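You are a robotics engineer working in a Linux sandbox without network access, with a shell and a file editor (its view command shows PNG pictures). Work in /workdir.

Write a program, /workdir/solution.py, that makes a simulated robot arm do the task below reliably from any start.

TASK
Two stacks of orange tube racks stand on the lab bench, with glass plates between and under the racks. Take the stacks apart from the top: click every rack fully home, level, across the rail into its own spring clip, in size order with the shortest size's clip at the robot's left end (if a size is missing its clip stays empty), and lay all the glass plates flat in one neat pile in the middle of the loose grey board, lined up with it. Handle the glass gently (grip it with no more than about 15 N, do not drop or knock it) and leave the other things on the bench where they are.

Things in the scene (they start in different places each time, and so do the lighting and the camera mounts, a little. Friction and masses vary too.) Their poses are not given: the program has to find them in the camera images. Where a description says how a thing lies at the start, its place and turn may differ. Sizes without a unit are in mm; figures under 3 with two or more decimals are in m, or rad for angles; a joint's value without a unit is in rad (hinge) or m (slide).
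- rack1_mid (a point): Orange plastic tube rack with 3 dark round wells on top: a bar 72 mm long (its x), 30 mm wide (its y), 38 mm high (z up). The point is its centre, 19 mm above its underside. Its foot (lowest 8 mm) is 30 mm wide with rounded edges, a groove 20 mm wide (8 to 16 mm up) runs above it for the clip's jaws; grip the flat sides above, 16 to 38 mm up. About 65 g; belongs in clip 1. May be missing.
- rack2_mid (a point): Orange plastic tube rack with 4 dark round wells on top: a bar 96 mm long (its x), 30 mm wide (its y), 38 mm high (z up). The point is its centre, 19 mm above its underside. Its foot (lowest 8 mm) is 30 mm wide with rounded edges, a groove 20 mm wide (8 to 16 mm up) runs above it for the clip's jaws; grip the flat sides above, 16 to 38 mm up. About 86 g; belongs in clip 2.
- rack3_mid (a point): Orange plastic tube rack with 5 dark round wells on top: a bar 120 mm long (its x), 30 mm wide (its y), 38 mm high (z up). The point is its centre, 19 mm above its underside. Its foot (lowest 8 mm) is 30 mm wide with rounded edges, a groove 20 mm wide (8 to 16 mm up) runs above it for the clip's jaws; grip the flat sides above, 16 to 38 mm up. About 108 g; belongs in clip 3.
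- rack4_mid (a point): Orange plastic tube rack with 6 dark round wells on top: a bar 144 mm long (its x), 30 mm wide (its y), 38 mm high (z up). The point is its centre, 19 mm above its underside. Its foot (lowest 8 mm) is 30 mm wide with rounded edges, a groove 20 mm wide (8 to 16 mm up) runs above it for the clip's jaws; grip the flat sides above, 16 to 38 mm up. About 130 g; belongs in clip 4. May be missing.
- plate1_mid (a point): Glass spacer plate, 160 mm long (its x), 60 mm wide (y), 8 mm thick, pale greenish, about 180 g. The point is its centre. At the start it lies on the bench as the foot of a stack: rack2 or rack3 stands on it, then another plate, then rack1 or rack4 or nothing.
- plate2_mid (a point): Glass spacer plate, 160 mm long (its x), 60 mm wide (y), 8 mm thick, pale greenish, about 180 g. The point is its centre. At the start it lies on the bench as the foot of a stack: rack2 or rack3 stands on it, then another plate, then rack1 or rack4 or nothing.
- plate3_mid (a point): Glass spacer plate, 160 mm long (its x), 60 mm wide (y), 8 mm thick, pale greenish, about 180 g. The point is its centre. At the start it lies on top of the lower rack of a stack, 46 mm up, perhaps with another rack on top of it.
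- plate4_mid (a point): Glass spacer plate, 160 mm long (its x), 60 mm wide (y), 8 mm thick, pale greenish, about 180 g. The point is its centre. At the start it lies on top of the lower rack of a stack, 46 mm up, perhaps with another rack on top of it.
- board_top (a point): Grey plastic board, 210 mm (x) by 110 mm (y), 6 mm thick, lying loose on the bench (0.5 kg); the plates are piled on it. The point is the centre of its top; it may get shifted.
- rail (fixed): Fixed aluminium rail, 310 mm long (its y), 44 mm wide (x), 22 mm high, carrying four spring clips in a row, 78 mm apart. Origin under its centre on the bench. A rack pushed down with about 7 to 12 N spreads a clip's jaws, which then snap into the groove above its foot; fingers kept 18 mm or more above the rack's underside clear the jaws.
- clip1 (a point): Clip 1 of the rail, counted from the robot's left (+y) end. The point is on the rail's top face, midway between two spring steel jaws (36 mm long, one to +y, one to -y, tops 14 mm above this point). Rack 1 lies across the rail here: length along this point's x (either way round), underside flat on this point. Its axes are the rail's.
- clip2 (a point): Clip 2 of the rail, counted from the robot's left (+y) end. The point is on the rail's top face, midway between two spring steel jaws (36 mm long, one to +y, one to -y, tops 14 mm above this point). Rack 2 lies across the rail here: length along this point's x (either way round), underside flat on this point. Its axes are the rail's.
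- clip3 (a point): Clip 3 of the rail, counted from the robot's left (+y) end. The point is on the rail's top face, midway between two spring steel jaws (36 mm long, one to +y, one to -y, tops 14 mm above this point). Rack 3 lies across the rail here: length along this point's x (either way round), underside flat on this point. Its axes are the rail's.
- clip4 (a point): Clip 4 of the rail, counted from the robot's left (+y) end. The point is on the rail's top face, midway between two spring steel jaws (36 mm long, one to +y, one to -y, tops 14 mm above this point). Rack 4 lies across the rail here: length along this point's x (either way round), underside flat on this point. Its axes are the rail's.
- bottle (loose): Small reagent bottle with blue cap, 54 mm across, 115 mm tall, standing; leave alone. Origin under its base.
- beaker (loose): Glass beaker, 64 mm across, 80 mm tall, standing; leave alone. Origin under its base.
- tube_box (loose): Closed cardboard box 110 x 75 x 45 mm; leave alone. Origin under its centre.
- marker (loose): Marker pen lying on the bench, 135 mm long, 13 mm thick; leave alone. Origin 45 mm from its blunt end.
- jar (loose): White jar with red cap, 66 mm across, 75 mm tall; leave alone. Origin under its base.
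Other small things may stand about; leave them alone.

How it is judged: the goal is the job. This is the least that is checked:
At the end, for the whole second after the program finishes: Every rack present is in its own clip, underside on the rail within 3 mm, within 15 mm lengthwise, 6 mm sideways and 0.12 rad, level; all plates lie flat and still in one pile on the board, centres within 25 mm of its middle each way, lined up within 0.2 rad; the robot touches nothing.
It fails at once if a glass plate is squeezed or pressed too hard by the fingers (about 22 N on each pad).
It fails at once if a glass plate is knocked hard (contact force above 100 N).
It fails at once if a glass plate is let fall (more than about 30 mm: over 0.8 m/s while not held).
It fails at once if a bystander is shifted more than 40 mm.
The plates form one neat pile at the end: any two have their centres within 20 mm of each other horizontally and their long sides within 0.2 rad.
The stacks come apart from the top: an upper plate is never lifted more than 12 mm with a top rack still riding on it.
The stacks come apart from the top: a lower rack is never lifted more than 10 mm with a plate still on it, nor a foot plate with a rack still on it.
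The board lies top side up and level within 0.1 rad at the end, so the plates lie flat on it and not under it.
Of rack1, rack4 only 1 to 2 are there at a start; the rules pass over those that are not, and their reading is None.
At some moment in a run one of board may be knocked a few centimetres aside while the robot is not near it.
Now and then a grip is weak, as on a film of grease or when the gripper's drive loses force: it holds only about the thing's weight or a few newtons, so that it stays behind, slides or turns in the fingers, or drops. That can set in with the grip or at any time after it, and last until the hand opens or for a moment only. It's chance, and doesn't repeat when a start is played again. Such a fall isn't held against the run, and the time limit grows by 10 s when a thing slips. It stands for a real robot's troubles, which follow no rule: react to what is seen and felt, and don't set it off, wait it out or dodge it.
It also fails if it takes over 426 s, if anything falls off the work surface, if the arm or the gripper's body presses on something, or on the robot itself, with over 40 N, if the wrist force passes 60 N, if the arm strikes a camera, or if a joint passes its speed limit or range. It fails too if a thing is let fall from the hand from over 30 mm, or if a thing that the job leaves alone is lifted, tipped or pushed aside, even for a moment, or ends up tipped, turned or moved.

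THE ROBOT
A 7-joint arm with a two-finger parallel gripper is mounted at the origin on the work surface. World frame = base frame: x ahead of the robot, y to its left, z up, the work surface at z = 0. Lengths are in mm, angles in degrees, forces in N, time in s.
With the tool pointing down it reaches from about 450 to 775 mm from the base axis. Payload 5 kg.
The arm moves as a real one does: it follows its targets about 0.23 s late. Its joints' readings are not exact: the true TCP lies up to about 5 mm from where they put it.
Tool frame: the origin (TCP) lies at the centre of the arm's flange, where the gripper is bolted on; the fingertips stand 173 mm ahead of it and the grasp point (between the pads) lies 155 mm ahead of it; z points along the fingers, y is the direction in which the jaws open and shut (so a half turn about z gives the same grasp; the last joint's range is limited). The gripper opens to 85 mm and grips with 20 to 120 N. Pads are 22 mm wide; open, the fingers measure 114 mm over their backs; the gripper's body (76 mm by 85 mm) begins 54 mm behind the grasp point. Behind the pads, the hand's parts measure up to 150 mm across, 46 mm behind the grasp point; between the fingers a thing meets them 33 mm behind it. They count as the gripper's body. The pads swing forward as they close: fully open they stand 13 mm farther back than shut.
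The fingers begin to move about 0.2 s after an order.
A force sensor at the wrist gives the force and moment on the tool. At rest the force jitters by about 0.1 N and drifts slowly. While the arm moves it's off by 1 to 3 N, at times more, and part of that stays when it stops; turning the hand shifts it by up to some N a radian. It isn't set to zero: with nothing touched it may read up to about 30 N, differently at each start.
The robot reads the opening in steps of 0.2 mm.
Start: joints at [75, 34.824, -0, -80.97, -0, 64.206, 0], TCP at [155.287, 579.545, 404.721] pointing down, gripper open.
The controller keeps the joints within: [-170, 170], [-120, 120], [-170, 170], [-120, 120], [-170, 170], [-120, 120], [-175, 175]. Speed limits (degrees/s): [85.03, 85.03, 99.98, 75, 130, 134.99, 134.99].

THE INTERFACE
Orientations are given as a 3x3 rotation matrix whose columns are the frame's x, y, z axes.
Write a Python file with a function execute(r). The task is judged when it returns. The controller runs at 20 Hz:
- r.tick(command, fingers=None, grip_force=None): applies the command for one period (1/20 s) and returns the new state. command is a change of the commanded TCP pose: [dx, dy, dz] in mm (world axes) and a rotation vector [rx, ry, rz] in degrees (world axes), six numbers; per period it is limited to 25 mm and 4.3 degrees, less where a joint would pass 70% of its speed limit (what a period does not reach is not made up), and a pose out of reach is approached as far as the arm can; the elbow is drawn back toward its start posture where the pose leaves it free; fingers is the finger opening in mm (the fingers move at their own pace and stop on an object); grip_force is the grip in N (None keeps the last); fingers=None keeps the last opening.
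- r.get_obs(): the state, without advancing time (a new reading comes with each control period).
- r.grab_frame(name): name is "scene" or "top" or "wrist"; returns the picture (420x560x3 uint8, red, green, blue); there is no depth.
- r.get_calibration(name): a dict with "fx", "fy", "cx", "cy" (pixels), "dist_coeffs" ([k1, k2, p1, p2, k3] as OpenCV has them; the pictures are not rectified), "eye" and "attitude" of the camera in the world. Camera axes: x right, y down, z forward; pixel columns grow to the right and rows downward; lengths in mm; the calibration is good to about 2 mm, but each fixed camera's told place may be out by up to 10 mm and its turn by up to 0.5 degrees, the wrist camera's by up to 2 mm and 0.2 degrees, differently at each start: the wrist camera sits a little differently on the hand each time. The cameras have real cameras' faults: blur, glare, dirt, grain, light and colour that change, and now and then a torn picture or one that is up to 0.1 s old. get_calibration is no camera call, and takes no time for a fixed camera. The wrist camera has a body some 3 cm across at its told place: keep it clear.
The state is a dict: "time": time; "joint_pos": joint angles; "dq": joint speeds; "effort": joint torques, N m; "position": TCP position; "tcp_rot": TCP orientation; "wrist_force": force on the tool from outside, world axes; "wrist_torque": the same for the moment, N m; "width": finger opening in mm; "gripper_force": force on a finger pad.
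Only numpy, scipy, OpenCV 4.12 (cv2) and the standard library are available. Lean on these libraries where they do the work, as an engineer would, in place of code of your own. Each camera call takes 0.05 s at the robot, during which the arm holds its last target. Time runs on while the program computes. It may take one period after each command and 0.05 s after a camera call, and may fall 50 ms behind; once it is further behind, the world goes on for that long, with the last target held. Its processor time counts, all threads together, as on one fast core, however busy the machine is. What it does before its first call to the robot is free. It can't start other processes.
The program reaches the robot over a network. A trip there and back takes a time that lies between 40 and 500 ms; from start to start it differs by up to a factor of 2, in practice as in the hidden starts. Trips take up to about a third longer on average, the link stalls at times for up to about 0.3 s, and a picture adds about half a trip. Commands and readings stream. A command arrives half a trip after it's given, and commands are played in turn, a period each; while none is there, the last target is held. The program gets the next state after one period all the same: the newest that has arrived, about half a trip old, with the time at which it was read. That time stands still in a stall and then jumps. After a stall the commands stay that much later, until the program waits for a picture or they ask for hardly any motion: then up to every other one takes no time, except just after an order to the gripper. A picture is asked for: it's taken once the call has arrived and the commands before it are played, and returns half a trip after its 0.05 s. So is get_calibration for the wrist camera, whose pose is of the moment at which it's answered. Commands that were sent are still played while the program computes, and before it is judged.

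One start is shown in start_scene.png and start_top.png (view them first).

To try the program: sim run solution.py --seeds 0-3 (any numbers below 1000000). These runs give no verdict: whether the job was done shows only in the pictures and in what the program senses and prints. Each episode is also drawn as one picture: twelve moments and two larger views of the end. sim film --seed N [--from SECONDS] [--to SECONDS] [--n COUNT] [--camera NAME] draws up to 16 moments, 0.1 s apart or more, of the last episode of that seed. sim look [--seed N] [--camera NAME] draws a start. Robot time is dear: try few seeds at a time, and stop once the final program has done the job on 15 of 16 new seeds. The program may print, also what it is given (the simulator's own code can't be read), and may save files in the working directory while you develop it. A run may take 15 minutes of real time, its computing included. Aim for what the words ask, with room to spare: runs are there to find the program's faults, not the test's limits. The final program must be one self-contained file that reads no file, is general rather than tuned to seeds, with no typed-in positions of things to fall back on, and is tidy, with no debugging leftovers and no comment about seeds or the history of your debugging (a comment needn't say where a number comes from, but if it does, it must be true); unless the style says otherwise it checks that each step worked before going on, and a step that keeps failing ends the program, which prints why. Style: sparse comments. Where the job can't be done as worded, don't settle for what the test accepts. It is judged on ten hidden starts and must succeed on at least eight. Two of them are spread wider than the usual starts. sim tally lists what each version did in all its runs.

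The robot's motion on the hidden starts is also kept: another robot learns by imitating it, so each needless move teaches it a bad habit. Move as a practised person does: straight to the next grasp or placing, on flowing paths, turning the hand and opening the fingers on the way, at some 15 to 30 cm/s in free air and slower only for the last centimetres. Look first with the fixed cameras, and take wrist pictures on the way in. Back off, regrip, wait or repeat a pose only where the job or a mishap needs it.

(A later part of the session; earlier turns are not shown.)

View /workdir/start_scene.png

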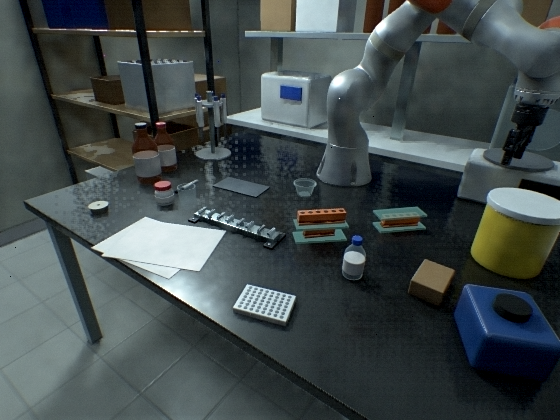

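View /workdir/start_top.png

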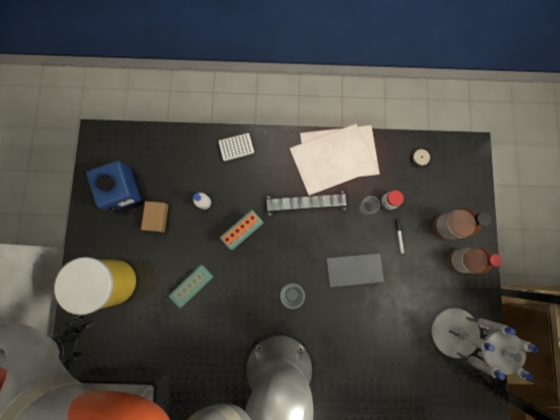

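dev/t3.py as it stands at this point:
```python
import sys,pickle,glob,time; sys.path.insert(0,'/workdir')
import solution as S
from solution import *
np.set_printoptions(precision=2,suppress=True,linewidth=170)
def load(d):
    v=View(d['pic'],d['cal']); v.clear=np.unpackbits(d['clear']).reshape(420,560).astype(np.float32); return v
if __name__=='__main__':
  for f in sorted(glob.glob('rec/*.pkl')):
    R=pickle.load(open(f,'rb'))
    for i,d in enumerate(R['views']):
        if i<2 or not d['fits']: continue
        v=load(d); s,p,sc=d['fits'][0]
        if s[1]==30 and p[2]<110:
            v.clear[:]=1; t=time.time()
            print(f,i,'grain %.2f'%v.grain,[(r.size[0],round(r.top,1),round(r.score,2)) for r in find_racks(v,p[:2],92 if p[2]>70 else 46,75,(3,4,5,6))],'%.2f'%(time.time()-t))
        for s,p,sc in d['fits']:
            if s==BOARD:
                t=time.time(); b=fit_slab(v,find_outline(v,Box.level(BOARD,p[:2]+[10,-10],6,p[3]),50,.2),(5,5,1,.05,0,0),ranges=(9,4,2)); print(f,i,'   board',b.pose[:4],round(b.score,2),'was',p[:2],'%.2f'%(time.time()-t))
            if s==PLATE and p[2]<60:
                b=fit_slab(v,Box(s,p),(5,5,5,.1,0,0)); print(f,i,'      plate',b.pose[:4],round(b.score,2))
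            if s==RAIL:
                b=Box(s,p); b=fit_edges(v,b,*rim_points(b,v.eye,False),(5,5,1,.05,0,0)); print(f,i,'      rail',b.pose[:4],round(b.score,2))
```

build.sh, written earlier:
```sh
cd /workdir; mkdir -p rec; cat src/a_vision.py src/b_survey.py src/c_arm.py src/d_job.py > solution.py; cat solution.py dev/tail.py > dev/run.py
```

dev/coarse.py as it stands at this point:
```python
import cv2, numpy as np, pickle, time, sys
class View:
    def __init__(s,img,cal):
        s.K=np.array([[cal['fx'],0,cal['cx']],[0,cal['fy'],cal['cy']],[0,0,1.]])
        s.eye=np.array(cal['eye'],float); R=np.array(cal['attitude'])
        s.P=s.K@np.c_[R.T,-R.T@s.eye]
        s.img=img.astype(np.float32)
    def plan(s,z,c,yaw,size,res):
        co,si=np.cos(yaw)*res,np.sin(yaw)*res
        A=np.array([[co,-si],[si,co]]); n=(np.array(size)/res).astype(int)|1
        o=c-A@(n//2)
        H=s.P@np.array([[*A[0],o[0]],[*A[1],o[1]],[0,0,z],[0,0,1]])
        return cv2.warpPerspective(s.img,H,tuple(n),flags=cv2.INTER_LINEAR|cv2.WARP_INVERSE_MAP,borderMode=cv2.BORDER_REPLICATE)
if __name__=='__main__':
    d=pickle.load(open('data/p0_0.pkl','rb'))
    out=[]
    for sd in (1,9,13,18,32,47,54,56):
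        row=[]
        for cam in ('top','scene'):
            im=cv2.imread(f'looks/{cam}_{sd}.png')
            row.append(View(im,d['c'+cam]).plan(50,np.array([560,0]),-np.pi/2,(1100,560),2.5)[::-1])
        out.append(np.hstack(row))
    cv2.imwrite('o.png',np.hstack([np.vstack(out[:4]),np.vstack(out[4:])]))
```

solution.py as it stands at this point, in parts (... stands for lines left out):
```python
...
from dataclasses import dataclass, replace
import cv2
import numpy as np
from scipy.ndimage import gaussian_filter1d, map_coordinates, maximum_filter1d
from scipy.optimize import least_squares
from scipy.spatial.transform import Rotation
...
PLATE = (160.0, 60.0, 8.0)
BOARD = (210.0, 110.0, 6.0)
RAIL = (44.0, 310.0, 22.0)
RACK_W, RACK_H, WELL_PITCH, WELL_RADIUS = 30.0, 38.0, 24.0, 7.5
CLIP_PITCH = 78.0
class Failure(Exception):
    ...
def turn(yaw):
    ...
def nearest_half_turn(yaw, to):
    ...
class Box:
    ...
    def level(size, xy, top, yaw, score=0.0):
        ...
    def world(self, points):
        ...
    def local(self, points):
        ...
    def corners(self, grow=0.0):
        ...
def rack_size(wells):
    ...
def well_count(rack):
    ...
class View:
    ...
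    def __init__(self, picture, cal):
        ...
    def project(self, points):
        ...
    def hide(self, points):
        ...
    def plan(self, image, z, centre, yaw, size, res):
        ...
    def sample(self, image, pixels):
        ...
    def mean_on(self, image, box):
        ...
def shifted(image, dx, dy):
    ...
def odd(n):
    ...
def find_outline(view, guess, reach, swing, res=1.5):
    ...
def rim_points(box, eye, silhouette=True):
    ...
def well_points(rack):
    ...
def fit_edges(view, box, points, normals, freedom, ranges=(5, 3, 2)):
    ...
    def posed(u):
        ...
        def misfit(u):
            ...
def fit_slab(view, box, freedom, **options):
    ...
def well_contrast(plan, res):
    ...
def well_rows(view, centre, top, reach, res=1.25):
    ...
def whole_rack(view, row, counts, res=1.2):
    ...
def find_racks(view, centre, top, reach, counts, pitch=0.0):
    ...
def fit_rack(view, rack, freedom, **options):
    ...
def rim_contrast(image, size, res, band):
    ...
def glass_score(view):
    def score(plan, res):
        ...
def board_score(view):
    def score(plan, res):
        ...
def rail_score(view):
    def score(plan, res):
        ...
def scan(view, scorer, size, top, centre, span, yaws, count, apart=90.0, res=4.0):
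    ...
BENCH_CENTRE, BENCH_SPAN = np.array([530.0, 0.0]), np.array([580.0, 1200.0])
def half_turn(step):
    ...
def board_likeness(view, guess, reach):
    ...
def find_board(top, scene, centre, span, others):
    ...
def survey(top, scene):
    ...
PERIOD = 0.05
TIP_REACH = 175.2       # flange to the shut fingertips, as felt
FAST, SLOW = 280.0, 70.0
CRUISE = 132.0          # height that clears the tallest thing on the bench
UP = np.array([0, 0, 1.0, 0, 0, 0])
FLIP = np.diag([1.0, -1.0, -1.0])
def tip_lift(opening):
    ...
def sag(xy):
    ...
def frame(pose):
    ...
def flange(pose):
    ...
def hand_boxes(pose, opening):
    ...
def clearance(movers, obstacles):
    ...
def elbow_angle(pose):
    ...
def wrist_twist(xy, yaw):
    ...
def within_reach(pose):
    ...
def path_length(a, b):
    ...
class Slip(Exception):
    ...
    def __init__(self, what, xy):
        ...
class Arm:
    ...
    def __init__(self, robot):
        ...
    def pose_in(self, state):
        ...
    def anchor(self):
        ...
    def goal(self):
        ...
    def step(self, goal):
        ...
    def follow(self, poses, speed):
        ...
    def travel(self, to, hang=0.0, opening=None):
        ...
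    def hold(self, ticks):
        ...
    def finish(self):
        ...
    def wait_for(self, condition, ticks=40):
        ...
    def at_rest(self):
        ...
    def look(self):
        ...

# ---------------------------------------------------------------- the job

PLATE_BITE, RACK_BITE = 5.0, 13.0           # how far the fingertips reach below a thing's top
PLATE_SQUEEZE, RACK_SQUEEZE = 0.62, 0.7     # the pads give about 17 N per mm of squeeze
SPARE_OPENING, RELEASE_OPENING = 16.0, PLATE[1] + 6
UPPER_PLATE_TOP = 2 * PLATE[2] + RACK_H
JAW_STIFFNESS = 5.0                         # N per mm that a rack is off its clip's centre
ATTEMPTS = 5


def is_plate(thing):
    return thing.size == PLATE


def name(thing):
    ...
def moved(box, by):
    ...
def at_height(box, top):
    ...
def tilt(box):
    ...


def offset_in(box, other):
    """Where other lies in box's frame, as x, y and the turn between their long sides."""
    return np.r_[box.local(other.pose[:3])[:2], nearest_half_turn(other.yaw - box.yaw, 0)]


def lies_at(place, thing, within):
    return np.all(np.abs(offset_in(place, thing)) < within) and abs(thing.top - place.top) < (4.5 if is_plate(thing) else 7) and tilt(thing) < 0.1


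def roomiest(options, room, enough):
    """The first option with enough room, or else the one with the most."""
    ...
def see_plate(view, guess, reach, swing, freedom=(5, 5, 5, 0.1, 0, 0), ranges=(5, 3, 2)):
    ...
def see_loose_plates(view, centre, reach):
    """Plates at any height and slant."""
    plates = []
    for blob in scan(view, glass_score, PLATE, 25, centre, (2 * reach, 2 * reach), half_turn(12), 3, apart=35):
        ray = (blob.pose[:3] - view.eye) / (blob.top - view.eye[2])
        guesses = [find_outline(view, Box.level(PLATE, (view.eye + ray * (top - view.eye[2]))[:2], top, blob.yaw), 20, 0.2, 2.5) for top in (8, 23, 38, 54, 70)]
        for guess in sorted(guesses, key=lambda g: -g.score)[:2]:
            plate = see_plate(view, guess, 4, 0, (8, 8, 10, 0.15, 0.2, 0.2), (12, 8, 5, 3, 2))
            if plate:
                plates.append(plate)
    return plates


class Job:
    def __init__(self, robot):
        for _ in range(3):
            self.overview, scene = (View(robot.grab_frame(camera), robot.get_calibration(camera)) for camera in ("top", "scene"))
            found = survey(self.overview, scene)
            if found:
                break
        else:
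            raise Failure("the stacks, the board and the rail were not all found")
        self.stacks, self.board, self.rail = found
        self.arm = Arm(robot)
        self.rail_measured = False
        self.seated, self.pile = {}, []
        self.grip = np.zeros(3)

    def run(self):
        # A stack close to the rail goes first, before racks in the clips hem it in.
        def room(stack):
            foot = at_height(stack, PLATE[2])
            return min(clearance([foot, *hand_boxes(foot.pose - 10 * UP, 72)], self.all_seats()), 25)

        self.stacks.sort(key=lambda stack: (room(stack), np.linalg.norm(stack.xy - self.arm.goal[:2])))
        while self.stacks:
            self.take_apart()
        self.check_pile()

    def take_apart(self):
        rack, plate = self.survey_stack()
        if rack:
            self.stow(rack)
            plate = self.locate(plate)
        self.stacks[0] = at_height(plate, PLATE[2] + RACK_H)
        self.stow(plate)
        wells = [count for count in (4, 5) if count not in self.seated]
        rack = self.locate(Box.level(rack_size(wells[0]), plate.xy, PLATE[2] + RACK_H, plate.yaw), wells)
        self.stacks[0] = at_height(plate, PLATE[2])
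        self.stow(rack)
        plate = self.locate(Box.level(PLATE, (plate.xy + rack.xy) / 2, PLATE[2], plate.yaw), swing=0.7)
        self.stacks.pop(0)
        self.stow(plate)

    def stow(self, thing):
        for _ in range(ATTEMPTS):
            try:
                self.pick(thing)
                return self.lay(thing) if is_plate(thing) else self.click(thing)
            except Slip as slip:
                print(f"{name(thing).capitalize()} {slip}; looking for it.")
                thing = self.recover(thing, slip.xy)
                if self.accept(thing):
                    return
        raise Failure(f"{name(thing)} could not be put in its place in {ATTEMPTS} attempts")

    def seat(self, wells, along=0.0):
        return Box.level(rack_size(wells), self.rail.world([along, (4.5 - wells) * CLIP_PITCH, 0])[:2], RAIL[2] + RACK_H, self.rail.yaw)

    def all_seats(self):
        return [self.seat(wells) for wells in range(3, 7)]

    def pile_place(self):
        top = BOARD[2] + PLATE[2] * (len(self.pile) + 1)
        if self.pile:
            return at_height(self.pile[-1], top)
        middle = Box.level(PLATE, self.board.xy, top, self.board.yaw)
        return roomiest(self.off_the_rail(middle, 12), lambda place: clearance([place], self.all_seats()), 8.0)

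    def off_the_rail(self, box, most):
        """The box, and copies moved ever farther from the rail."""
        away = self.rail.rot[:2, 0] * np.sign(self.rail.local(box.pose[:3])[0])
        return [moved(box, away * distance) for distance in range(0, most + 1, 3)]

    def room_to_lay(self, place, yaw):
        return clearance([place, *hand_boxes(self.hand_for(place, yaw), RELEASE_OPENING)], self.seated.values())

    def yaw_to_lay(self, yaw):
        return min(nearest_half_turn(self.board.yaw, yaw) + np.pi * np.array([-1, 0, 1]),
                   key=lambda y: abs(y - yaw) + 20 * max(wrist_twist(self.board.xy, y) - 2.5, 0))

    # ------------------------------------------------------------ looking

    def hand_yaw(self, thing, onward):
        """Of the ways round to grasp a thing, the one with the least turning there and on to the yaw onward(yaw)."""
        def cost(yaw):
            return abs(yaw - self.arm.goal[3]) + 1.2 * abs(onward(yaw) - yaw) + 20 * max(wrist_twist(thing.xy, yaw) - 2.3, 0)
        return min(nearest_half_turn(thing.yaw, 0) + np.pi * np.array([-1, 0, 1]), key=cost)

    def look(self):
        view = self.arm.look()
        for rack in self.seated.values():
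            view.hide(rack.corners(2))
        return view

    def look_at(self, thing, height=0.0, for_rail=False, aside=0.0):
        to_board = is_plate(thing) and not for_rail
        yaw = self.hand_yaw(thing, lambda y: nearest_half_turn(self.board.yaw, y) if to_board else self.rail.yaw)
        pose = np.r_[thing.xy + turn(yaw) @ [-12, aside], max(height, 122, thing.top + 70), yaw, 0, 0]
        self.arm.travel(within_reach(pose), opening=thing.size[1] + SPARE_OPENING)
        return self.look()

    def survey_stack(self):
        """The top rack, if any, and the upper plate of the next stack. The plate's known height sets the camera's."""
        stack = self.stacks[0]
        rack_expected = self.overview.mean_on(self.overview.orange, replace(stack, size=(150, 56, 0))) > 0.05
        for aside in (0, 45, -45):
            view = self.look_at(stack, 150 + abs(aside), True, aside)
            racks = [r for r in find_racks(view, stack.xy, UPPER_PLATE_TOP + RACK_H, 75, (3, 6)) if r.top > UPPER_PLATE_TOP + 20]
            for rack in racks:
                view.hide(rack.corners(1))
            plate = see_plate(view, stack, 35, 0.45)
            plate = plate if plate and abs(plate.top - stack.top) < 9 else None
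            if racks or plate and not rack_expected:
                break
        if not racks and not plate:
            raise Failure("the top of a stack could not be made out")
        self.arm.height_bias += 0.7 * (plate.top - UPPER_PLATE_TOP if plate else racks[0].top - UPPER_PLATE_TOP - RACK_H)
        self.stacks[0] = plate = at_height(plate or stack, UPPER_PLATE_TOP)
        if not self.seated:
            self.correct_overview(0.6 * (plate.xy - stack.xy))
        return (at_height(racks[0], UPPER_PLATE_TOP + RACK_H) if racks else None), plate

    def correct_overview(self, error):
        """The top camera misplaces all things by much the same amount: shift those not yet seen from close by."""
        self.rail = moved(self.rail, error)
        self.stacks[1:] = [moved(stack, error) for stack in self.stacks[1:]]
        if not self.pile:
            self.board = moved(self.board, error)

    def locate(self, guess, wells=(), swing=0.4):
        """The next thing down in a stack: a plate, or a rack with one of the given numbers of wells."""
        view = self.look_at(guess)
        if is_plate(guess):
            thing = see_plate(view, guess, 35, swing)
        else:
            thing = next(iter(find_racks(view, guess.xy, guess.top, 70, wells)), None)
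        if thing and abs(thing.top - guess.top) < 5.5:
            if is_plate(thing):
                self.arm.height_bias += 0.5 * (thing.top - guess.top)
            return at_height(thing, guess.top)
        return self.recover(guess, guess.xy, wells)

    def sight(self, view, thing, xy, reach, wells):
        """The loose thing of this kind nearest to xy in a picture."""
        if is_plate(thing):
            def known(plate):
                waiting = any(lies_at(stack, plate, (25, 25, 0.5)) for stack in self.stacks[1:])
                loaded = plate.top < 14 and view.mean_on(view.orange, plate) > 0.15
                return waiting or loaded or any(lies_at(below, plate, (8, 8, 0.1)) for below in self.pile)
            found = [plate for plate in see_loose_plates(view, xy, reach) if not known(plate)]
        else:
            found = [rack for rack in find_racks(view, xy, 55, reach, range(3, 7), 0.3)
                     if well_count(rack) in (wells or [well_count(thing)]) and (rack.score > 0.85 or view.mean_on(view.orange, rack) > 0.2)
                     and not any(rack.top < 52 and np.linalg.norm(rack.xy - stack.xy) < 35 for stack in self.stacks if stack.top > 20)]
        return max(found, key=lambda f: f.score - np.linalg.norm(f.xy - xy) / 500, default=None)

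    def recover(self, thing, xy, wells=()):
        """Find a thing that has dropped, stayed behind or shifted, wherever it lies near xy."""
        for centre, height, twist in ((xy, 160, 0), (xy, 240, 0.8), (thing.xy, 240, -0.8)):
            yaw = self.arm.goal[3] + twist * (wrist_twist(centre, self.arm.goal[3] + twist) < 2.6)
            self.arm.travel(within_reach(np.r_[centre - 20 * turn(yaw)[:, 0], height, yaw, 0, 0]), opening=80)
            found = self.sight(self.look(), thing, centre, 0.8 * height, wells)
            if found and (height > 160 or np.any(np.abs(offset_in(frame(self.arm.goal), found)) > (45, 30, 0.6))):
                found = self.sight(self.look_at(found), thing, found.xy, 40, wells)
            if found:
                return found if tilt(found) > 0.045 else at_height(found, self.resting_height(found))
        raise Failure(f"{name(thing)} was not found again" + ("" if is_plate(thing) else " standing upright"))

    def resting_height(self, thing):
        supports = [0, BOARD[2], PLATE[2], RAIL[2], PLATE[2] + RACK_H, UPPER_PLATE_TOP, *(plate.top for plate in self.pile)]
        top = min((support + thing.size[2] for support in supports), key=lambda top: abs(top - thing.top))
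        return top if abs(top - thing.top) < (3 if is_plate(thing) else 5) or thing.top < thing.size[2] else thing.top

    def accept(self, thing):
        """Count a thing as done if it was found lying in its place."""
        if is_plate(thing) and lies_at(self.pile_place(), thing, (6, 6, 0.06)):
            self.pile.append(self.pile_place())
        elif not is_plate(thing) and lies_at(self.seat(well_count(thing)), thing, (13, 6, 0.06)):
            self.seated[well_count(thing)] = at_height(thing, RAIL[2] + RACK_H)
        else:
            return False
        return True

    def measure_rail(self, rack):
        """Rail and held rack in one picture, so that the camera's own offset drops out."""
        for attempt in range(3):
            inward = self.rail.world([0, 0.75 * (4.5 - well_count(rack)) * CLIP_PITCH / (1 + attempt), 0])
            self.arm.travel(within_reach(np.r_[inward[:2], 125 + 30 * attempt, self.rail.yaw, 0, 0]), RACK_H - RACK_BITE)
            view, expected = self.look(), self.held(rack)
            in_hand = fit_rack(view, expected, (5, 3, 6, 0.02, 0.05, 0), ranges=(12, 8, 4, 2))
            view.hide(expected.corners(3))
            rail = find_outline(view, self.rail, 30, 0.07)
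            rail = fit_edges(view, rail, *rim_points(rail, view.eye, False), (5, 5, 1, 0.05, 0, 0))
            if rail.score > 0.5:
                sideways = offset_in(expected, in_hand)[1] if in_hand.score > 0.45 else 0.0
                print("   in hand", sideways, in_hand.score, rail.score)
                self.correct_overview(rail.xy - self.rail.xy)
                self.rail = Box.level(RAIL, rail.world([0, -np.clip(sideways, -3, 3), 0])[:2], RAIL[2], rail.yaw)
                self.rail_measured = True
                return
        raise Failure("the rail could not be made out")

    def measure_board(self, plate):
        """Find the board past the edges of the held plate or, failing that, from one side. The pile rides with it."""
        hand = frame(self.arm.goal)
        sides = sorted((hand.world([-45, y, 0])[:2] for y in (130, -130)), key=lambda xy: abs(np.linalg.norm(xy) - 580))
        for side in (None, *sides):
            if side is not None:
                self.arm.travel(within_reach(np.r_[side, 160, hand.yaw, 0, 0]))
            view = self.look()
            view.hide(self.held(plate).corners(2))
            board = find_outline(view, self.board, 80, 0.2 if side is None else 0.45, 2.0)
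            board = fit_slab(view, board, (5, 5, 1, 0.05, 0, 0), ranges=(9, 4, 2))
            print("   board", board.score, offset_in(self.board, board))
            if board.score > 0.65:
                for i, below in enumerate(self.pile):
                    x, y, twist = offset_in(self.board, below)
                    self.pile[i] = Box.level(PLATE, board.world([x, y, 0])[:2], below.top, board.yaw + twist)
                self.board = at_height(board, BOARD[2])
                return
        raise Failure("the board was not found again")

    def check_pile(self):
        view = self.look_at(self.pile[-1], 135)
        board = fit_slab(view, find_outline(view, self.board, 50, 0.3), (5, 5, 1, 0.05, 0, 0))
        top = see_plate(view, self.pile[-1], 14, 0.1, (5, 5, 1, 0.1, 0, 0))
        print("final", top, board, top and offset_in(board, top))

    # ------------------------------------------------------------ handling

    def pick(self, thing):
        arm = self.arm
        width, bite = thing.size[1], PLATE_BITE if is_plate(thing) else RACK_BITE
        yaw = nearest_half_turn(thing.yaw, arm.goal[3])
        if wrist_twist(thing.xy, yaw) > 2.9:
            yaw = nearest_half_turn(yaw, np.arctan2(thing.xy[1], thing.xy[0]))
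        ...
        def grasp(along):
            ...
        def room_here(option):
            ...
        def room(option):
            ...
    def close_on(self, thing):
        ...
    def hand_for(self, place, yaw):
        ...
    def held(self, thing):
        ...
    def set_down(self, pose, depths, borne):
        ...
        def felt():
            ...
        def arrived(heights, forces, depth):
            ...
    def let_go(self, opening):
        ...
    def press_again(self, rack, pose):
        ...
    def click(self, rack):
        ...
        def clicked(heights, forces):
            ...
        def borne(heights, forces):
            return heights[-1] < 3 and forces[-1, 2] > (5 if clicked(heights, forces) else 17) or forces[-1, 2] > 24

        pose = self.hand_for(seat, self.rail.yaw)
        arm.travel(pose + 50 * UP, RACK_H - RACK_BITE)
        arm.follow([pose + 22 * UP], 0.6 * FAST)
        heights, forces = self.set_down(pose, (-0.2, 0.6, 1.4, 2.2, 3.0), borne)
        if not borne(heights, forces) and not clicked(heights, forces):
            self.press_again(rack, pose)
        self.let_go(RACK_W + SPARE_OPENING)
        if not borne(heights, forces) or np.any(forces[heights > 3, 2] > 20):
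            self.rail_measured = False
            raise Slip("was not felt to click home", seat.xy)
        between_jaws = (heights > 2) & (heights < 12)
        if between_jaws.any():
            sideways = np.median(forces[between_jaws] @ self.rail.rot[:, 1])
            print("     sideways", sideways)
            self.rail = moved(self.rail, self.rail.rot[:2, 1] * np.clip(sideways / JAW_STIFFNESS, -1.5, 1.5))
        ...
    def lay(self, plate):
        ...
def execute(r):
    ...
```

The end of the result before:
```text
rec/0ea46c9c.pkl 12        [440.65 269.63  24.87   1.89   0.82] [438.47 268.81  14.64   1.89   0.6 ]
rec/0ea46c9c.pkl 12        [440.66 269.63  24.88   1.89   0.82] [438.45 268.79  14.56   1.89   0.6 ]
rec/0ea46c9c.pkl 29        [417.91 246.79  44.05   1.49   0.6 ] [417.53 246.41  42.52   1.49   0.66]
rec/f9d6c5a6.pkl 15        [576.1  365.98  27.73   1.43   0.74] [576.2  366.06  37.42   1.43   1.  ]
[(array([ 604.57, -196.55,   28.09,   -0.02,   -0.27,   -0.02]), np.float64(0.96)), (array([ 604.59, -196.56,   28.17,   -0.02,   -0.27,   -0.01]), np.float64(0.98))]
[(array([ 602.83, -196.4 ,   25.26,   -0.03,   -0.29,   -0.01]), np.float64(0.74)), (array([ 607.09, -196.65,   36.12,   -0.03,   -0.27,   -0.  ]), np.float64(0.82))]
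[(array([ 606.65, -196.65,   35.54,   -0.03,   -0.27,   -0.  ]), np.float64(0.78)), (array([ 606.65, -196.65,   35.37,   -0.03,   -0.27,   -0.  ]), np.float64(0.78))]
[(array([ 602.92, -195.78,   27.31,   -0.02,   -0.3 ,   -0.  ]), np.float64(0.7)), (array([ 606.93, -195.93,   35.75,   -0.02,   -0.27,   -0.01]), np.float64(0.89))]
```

```bash
cd /workdir; python - <<'E'
exec(open('dev/ed.py').read())
between(D,"                return found if tilt(found)","        raise Failure(f\"{name(thing)} was not found again","                return self.settled(found)\n")
between(D,"    def resting_height(","    def accept(",'''    def settled(self, thing):
        """Pictures give height only roughly: lift a thing onto what is known to be under it, and snap a level one to its support."""
        under = [box.top for box in (self.board, *self.pile) if np.all(np.abs(offset_in(box, thing)[:2]) < np.array(box.size[:2]) / 2)]
        thing = moved(thing, [0, 0, max(max(under, default=0) + thing.size[2] - thing.top, 0)])
        if tilt(thing) > 0.06:
            return thing
        supports = [0, PLATE[2], RAIL[2], PLATE[2] + RACK_H, UPPER_PLATE_TOP, *under]
        top = min((support + thing.size[2] for support in supports), key=lambda top: abs(top - thing.top))
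        return at_height(thing, top if abs(top - thing.top) < (3 if is_plate(thing) else 5) else thing.top)

''')
E
sh dev/build.sh; cat dev/run.py dev/mishap.py > dev/run_m.py; sim run dev/run_m.py --seeds 17
```

```text
seed 17: ran (133.85 s, 3.62 s of it while the program computed)
  peaks (forces smoothed over 0.04 s; joint_speed as a share of its limit): {'wrist_N': 51.05, 'joint_speed': 0.58}
  printed:
    rec/dc3ec18d.pkl
    6.5 grip rack 1 [387.52 294.61  92.     1.72   0.     0.  ] w 29.6 pad 15.0 dF [-1.41 -1.39  8.94] bias 2.2
       in hand 0.04962575714102483 0.96 0.6785714285714286
      12.1 set_down h 0.58 cmd 0.2 F 6.0 pad 15.6 jaws 6.4 -3.1 side 0.9
         sideways -0.1746228116470444
    17.7 grip a plate [384.37 295.46  54.    -1.36  -0.    -0.  ] w 59.7 pad 10.7 dF [-2.74 -1.64 10.21] bias 3.4
    >>> MISHAP 1 a plate [ 606.73 -196.63] -0.028160836691618618
    A plate was misplaced on purpose; looking for it.
    23.8 recovered Box(size=(160.0, 60.0, 8.0), pose=array([ 604.18, -196.68,   27.93,   -0.02,   -0.26,   -0.02]), score=np.float64(0.9772727272727273))
    26.8 grip a plate [ 604.18 -196.68   27.93   -0.02   -0.26   -0.02] w 59.7 pad 12.5 dF [-2.47  0.68  6.04] bias 3.4
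       board 0.0 [-69.16  39.48   0.02]
       board 1.0 [-46.18  39.89   0.02]
      40.7 set_down h -1.88 cmd -2.0 F 1.9 pad 13.3 jaws -0.4 -0.7 side 1.4
    A plate was not felt to touch down; looking for it.
    42.3 recovered Box(size=(160.0, 60.0, 8.0), pose=array([ 344.39, -356.05,   14.  ,    1.63,    0.  ,    0.  ]), score=0.0)
    49.2 grip rack 3 [383.42 292.85  46.    -1.75  -0.    -0.  ] w 29.8 pad 12.5 dF [-2.06 -2.58 15.59] bias 3.4
    >>> rail off by 4
      53.3 set_down h 13.08 cmd 0.2 F 33.0 pad 22.1 jaws 33.0 9.0 side 1.2
    Rack 3 was not felt to click home; looking for it.
    54.8 recovered Box(size=(120.0, 30.0, 38.0), pose=array([ 668.57, -160.44,   60.  ,    3.12,    0.  ,    0.  ]), score=0.0)
    61.5 grip a plate [386.56 294.83   8.    -1.4   -0.    -0.  ] w 59.7 pad 10.4 dF [-2.32 -1.61 12.01] bias 4.0
    >>> MISHAP 3 a plate [ 332.41 -261.35] -1.404679582003379
    A plate was misplaced on purpose; looking for it.
    67.9 recovered Box(size=(160.0, 60.0, 8.0), pose=array([ 332.21, -259.08,   14.  ,    1.74,    0.13,    0.01]), score=np.float64(0.9318181818181818))
    71.8 grip a plate [ 332.21 -259.08   14.     -1.4    -0.13   -0.01] w 59.4 pad 0.7 dF [-0.03 -0.75 -0.17] bias 4.0
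    A plate was not gripped firmly; looking for it.
    73.4 recovered Box(size=(160.0, 60.0, 8.0), pose=array([ 344.25, -262.44,   14.  ,    1.52,    0.11,   -0.01]), score=np.float64(1.0))
    78.0 grip a plate [ 344.25 -262.44   14.     -1.63   -0.11    0.01] w 59.7 pad 13.5 dF [-1.44  1.49  8.04] bias 4.0
       board 1.0 [-1.04  1.09  0.  ]
      86.2 set_down h -1.95 cmd -2.0 F -0.3 pad 13.8 jaws -0.1 -0.8 side 0.5
    A plate was not felt to touch down; looking for it.
    87.8 recovered Box(size=(160.0, 60.0, 8.0), pose=array([ 343.11, -358.97,   22.  ,    1.65,    0.  ,    0.  ]), score=0.0)
    93.9 grip a plate [434.09 -16.09  54.    -1.83  -0.    -0.  ] w 59.7 pad 10.7 dF [-2.34  0.04 10.64] bias 3.5
       board 1.0 [-0.    0.14 -0.  ]
      98.5 set_down h 0.27 cmd 0.0 F 6.9 pad 11.5 jaws 0.1 -0.4 side 0.6
    104.4 grip rack 2 [431.09 -17.01  46.    -1.44  -0.    -0.  ] w 29.8 pad 8.4 dF [-1.55  0.61 13.95] bias 3.5
    >>> rail off by -4
       in hand -0.2260403835317101 0.8888888888888888 0.7142857142857143
      109.7 set_down h 0.66 cmd 0.2 F 5.9 pad 15.4 jaws 7.1 -2.6 side 2.7
         sideways 1.8807363958960954
    116.7 grip a plate [431.33 -14.9    8.     1.34   0.     0.  ] w 59.7 pad 10.2 dF [-2.61  1.17 13.18] bias 3.3
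    >>> MISHAP 6 a plate [ 349.33 -456.7 ] -1.7026145918952316
    A plate was misplaced on purpose; looking for it.
    123.6 recovered Box(size=(160.0, 60.0, 8.0), pose=array([ 349.45, -463.87,   31.84,    1.45,   -0.26,    0.04]), score=np.float64(0.9659090909090909))
    126.7 grip a plate [ 349.45 -463.87   31.84   -1.69    0.26   -0.04] w 59.7 pad 6.7 dF [-0.03  0.08  3.34] bias 3.3
       board 1.0 [ 0.46 -0.1   0.  ]
      130.2 set_down h 1.99 cmd 0.0 F 10.4 pad 9.9 jaws -0.2 -0.8 side 0.6
    final Box(size=(160.0, 60.0, 8.0), pose=array([ 342.66, -356.66,   39.02,    1.64,    0.  ,    0.  ]), score=np.float64(0.6818181818181818)) Box(size=(210.0, 110.0, 6.0), pose=array([ 343.07, -356.58,    5.97,    1.64,    0.  ,    0.  ]), score=np.float64(0.9659090909090909)) [-0.05  0.41  0.  ]
    grabs 32 views 24
seed 17 drawn, picture: /workdir/pics/film_28_17.png
1 run
```

```bash
cd /workdir; cat > dev/clipcal.py <<'E'

def _cal(self, rack):
    a = self.arm; self.measure_rail(rack); first = self.rail; n = well_count(rack); print('measured at', n - 2, first.pose)
    order = [3, 4, 5, 6] if n < 5 else [6, 5, 4, 3]; off = 0.0
    for w in order:
        pose = self.hand_for(self.seat(w), self.rail.yaw); ey = np.r_[self.rail.rot[:, 1], 0, 0, 0]
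        a.travel(pose + 60 * UP + off * ey, 25); v = self.look(); v.rec['tag'] = (w, self.held(rack).pose, self.seat(w).pose)
        a.follow([pose + 20 * UP + off * ey], 150); a.finish(); a.hold(18); f0 = a.state['wrist_force'] @ ey[:3]
        a.follow([pose + 7 * UP + off * ey], 40); F = []; Y = off + np.array([0, 1, -1, 0])
        for y in Y:
            a.follow([pose + 7 * UP + y * ey], 20); a.finish(); a.hold(14); F.append(a.state['wrist_force'] @ ey[:3] - f0)
        k, c = np.polyfit(Y, F, 1); off = -c / k; v.rec['true'] = off; print('clip', w - 2, 'F', np.array(F), 'k %.2f centre %.2f' % (k, off))
        a.follow([pose + 30 * UP + off * ey], 60)
    raise Failure('done')
Job.click = _cal
E
cat dev/run.py dev/clipcal.py > dev/run_c.py; sim run dev/run_c.py --seeds 8,62 | grep -v grip
```

```text
seed 8: ran (48.89 s, 0.65 s of it while the program computed)
  peaks (forces smoothed over 0.04 s; joint_speed as a share of its limit): {'wrist_N': 12.76, 'joint_speed': 0.52}
  printed:
    rec/f9d6c5a6.pkl
       in hand 0.4761363755058308 0.8604651162790697 0.7241379310344828
    measured at 4 [667.55 -38.37  22.     0.07   0.     0.  ]
    clip 4 F [4.06 2.18 5.42 4.87] k -1.62 centre 2.56
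    clip 3 F [-1.59 -3.58  0.41 -0.88] k -2.00 centre 1.85
    clip 2 F [ 1.01 -1.49  2.26  1.09] k -1.87 centre 2.23
    clip 1 F [ 0.73 -1.49  2.71  1.23] k -2.10 centre 2.61
    Stopped: done.
    grabs 8 views 8
seed 62: ran (48.2 s, 0.69 s of it while the program computed)
  peaks (forces smoothed over 0.04 s; joint_speed as a share of its limit): {'wrist_N': 5.96, 'joint_speed': 0.53}
  printed:
    rec/3312952a.pkl
       in hand 0.06423804367750344 0.84 0.8666666666666667
    measured at 1 [692.83 -47.28  22.    -0.05   0.     0.  ]
    clip 1 F [-2.76 -4.89 -0.75 -2.25] k -2.07 centre -1.29
    clip 2 F [-0.4  -2.92  1.92 -0.05] k -2.42 centre -1.44
    clip 3 F [-1.31 -3.65  1.1  -0.94] k -2.37 centre -1.94
    clip 4 F [-0.52 -2.7   1.98 -0.04] k -2.34 centre -2.08
    Stopped: done.
    grabs 8 views 8
seed 8 drawn, picture: /workdir/pics/film_30_8.png
seed 62 drawn, picture: /workdir/pics/film_30_62.png
2 run
```

```bash
cd /workdir; cat > dev/t7.py <<'E'
import sys; sys.path.insert(0,'dev')
from t3 import *
out=[]
for f in ('f9d6c5a6','3312952a'):
    V=pickle.load(open(f'rec/{f}.pkl','rb'))['views']
    w0,_,seat0=V[4]['tag']
    for d in V[3:]:
        v=load(d); 
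        if 'tag' in d: w,held,seat=d['tag']; true=d['true']
        else: w,seat,true=w0,seat0,V[4]['true']; held=d['fits'][0][1]
        size=V[3]['fits'][0][0]; ih=fit_rack(v,Box(size,held),(5,3,6,.02,.05,0),ranges=(12,8,4,2))
        side=offset_in(Box(size,held),ih)[1] if 'tag' in d else None
        c=frame(seat).world([0,true,0])[:2]
        rail=Box.level(RAIL,frame(np.r_[c,0,seat[3:]]).world([0,-(4.5-w)*78,0])[:2],22,seat[3]); pts,nr=rim_points(rail,v.eye,False); e=[]
        v.hide(Box(size,held).corners(3))
        for s in (1,-1):
            m=(nr[:,1]*s>.5)|(abs(nr[:,0])>.5); b=fit_edges(v,rail,pts[m],nr[m],(5,5,0,.05,0,0)); e.append('%.2f'%offset_in(rail,b)[1] if b.score>.3 else '-')
        print(f,w-2,'cam y %.0f z %.0f'%(rail.local(v.eye)[1],v.eye[2]),'in-hand',side,'ends seen minus true',e)
        P,_=v.plan(v.rgb,34,rail.xy,rail.yaw-np.pi/2,(340,56),.2); P=np.clip(P[::-1,:,::-1],0,255).astype(np.uint8).copy()
        for k in range(4):
            for s in (-1,1): x=int(850+5*((k-1.5)*78+s*16.5)); cv2.line(P,(x,0),(x,60),(0,0,255),1)
        out.append(P[30:200])
cv2.imwrite('o.png',np.vstack(out))
E
python dev/t7.py
```

View /workdir/o.png

```text
f9d6c5a6 4 cam y -96 z 269 in-hand None ends seen minus true ['-', '-2.01']
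f9d6c5a6 4 cam y -122 z 251 in-hand 0.42317676112380614 ends seen minus true ['-', '-2.18']
f9d6c5a6 3 cam y -41 z 251 in-hand 0.36848141469041357 ends seen minus true ['0.57', '0.40']
f9d6c5a6 2 cam y 36 z 251 in-hand 0.38322501762829164 ends seen minus true ['0.83', '-0.78']
f9d6c5a6 1 cam y 114 z 251 in-hand 0.4095964528348651 ends seen minus true ['1.26', '-']
3312952a 1 cam y 80 z 268 in-hand None ends seen minus true ['1.36', '-']
3312952a 1 cam y 116 z 250 in-hand -0.07333512317241313 ends seen minus true ['1.28', '-']
3312952a 2 cam y 37 z 250 in-hand 0.1342703871079696 ends seen minus true ['-0.35', '-']
3312952a 3 cam y -41 z 250 in-hand 0.1587868140238352 ends seen minus true ['0.39', '-1.63']
3312952a 4 cam y -119 z 251 in-hand 0.17519015726790585 ends seen minus true ['-', '-1.38']
```

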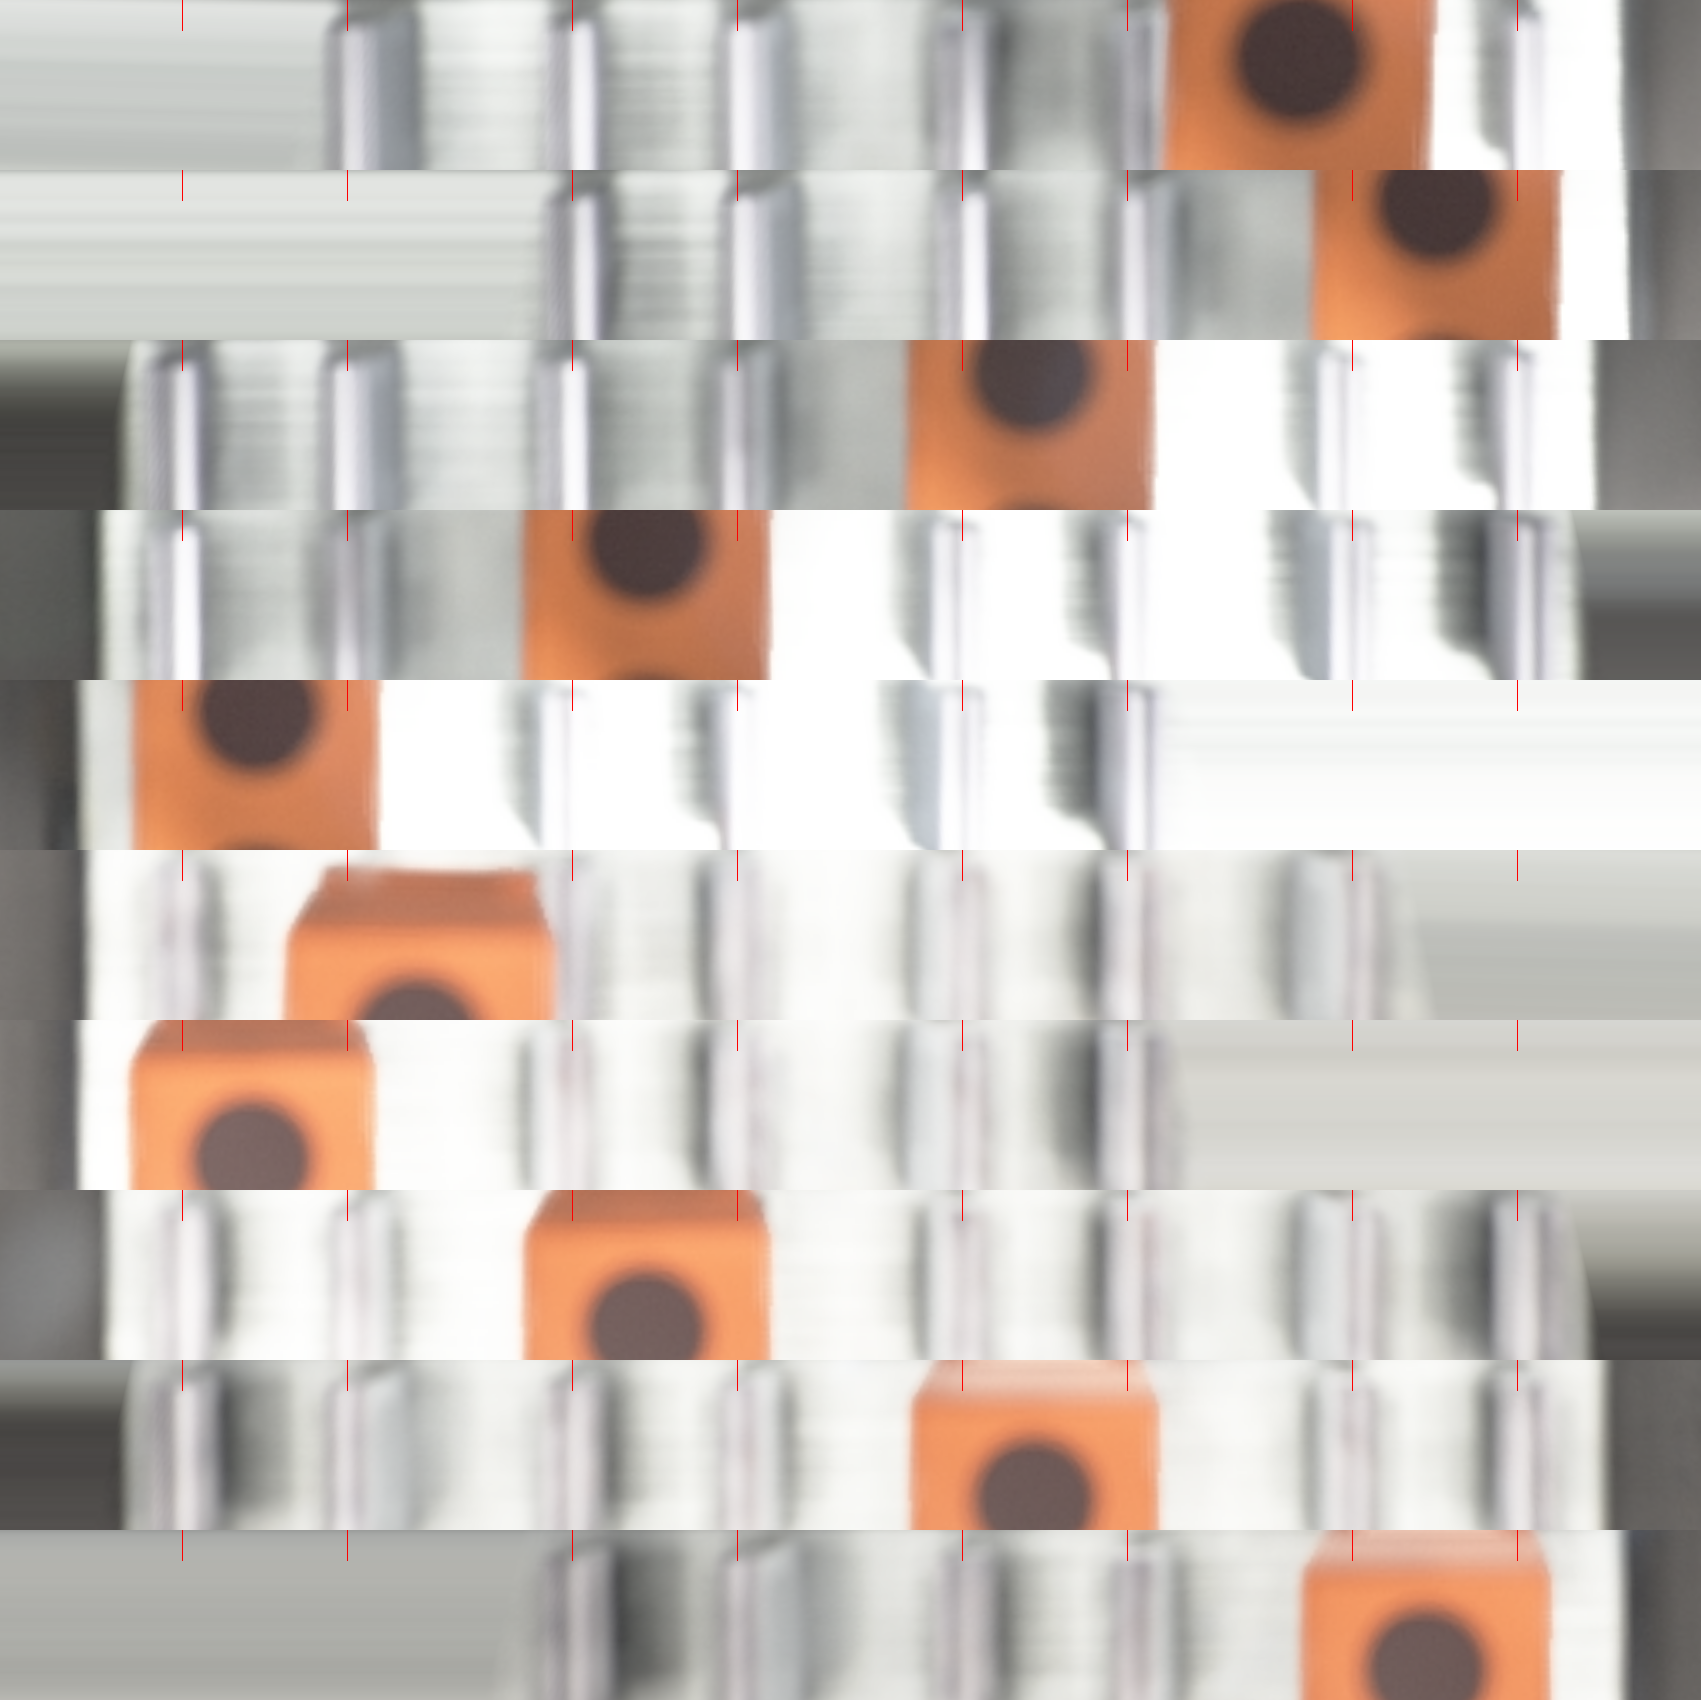

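```bash
cd /workdir; python - <<'E'
exec(open('dev/ed.py').read())
sub(D,"JAW_STIFFNESS = 5.0 ","JAW_STIFFNESS = 2.3 ")
sub(D,"ATTEMPTS = 5\n","RAIL_BLOOM = 1.2                            # how far the bright rail's ends seem to overstep the real ones\nATTEMPTS = 5\n")
sub(D,"-1.5, 1.5))","-2.5, 2.5))")
sub(D,"rail = find_outline(view, self.rail, 30, 0.07)\n","rail = replace(find_outline(view, self.rail, 30, 0.07), size=(RAIL[0], RAIL[1] + 2 * RAIL_BLOOM, RAIL[2]))\n")
between(D,"    def check_pile(self):","    # ------------------------------------------------------------ handling",'''    def check_pile(self):
        view = self.look_at(self.pile[-1], 135)
        board = fit_slab(view, find_outline(view, self.board, 50, 0.3), (5, 5, 1, 0.05, 0, 0))
        top = see_plate(view, carried(self.pile[-1], self.board, board), 14, 0.1, (5, 5, 1, 0.1, 0, 0))
        print("final", top and (top.top, top.score, offset_in(board, top)))
        if not top or np.any(np.abs(offset_in(board, top)) > (20, 20, 0.15)):
            raise Failure("the pile is not seen to lie in the middle of the board")

''')
between(D,"                for i, below in enumerate(self.pile):","                self.board = at_height(board","                self.pile = [carried(below, self.board, board) for below in self.pile]\n")
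sub(D,"def lies_at(",'''def carried(thing, before, after):
    """Where a thing ends up that rides on a support moving from before to after."""
    x, y, twist = offset_in(before, thing)
    return Box.level(thing.size, after.world([x, y, 0])[:2], thing.top, after.yaw + twist)


def lies_at(''')
E
sh dev/build.sh; python - <<'E'
import sys; sys.path.insert(0,'dev')
from t3 import *
d=pickle.load(open('data/p0_0.pkl','rb')); t,s=[View(d[c][0],d['c'+c]) for c in ('top','scene')]
def tri(a,b):
    X=cv2.triangulatePoints(t.matrix,s.matrix,np.array(a,float)[:,None],np.array(b,float)[:,None]); return (X[:3]/X[3]).ravel()
print('lid',tri((88,291),(532,197)),'lid edge',tri((114,291),(495,197)),'funnel tip',tri((236,301),(357,163)),'cap',tri((183,184),(372,262)))
E
cat > dev/brief.sh <<'E'
grep -v " grip \|along\|picture:" | awk '/set_down/{printf " [%s/%s]",$6,$8; next} /sideways/{printf " s%.1f",$2; next} /^ +board/{printf " b%.2f",$2; next} /in hand/{printf " ih%.1f,%.2f,%.2f",$3,$4,$5; next} {printf "\n%s",$0} END{print ""}'
E
sim run dev/run.py --seeds 200-205 | tee /tmp/log | sh dev/brief.sh
```

```text
lid [292.24 640.6  185.13] lid edge [290.13 566.72 162.06] funnel tip [250.99 160.66 151.97] cap [676.63 372.35 100.6 ]

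seed 200: ran (81.88 s, 1.59 s of it while the program computed)
  peaks (forces smoothed over 0.04 s; joint_speed as a share of its limit): {'wrist_N': 15.6, 'joint_speed': 0.45}
  printed:
    rec/0c7b2b88.pkl ih0.2,0.78,0.76 [0.2/5.3] s4.5 b0.95 [0.0/4.9] [0.2/5.0] s-2.8 b0.95 [0.0/3.1] [0.2/5.8] s-1.3 b0.98 [0.0/5.4] [0.2/6.1] s2.5 b1.00 [0.0/9.5]
    final (np.float64(37.7126801591835), np.float64(1.0), array([ 1.19, -0.17,  0.  ]))
    grabs 16 views 16
seed 201: ran (89.04 s, 1.66 s of it while the program computed)
  peaks (forces smoothed over 0.04 s; joint_speed as a share of its limit): {'wrist_N': 13.91, 'joint_speed': 0.45}
  printed:
    rec/64f8cbad.pkl b0.64 b1.00 [0.0/3.0] ih0.2,0.83,0.72 [0.2/6.0] s3.0 b0.95 [0.0/7.4] [0.2/5.3] s-1.1 b1.00 [0.0/7.6] [0.2/6.0] s0.9 b1.00 [0.0/6.7]
    final (np.float64(38.41351646488514), np.float64(0.9431818181818182), array([-1.56,  0.23,  0.  ]))
    grabs 16 views 16
seed 202: ran (84.05 s, 1.55 s of it while the program computed)
  peaks (forces smoothed over 0.04 s; joint_speed as a share of its limit): {'wrist_N': 27.05, 'joint_speed': 0.45}
  printed:
    rec/422b3dd7.pkl b0.98 [-0.7/5.1] ih0.6,0.83,0.78 [0.2/6.0] s2.2 b1.00 [0.0/3.3] [0.2/6.3] s0.6 b1.00 [0.0/3.1] [-0.6/5.5] s-3.5 b1.00 [0.0/6.0]
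    final (np.float64(38.66527908882935), np.float64(0.9886363636363636), array([ 1.26, -0.52,  0.  ]))
    grabs 15 views 15
seed 203: ran (90.62 s, 1.57 s of it while the program computed)
  peaks (forces smoothed over 0.04 s; joint_speed as a share of its limit): {'wrist_N': 20.82, 'joint_speed': 0.5}
  printed:
    rec/829fede2.pkl ih-0.5,0.83,0.70 [0.2/5.5] s-1.6 b1.00 [0.0/5.7] [-0.6/5.0] s1.7 b1.00 [0.0/5.3] [0.2/5.8] s0.5 b1.00 [0.0/8.7] [0.2/6.5] s-1.1 b1.00 [0.0/9.2]
    final (np.float64(39.240944378163185), np.float64(1.0), array([-0.91, -0.9 , -0.  ]))
    grabs 16 views 16
seed 204: ran (36.8 s, 1.02 s of it while the program computed)
  peaks (forces smoothed over 0.04 s; joint_speed as a share of its limit): {'wrist_N': 13.88, 'joint_speed': 0.46}
  printed:
    rec/211799d8.pkl ih0.2,0.86,0.70 [0.2/5.6] s-0.6 b1.00 [0.0/6.6] [0.2/7.1] s2.3
    Stopped: there is no room for the fingers beside a plate.
    grabs 8 views 8
seed 205: ran (80.66 s, 1.37 s of it while the program computed)
  peaks (forces smoothed over 0.04 s; joint_speed as a share of its limit): {'wrist_N': 22.85, 'joint_speed': 0.53}
  printed:
    rec/6092100c.pkl ih0.7,0.96,0.72 [0.2/5.5] s4.0 b1.00 [0.0/7.1] [0.2/6.0] s-1.4 b1.00 [0.0/9.2] b1.00 [0.0/4.8] [0.2/5.6] s-1.5 b1.00 [0.0/6.5]
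    final None
    Stopped: the pile is not seen to lie in the middle of the board.
    grabs 17 views 15
6 run
```

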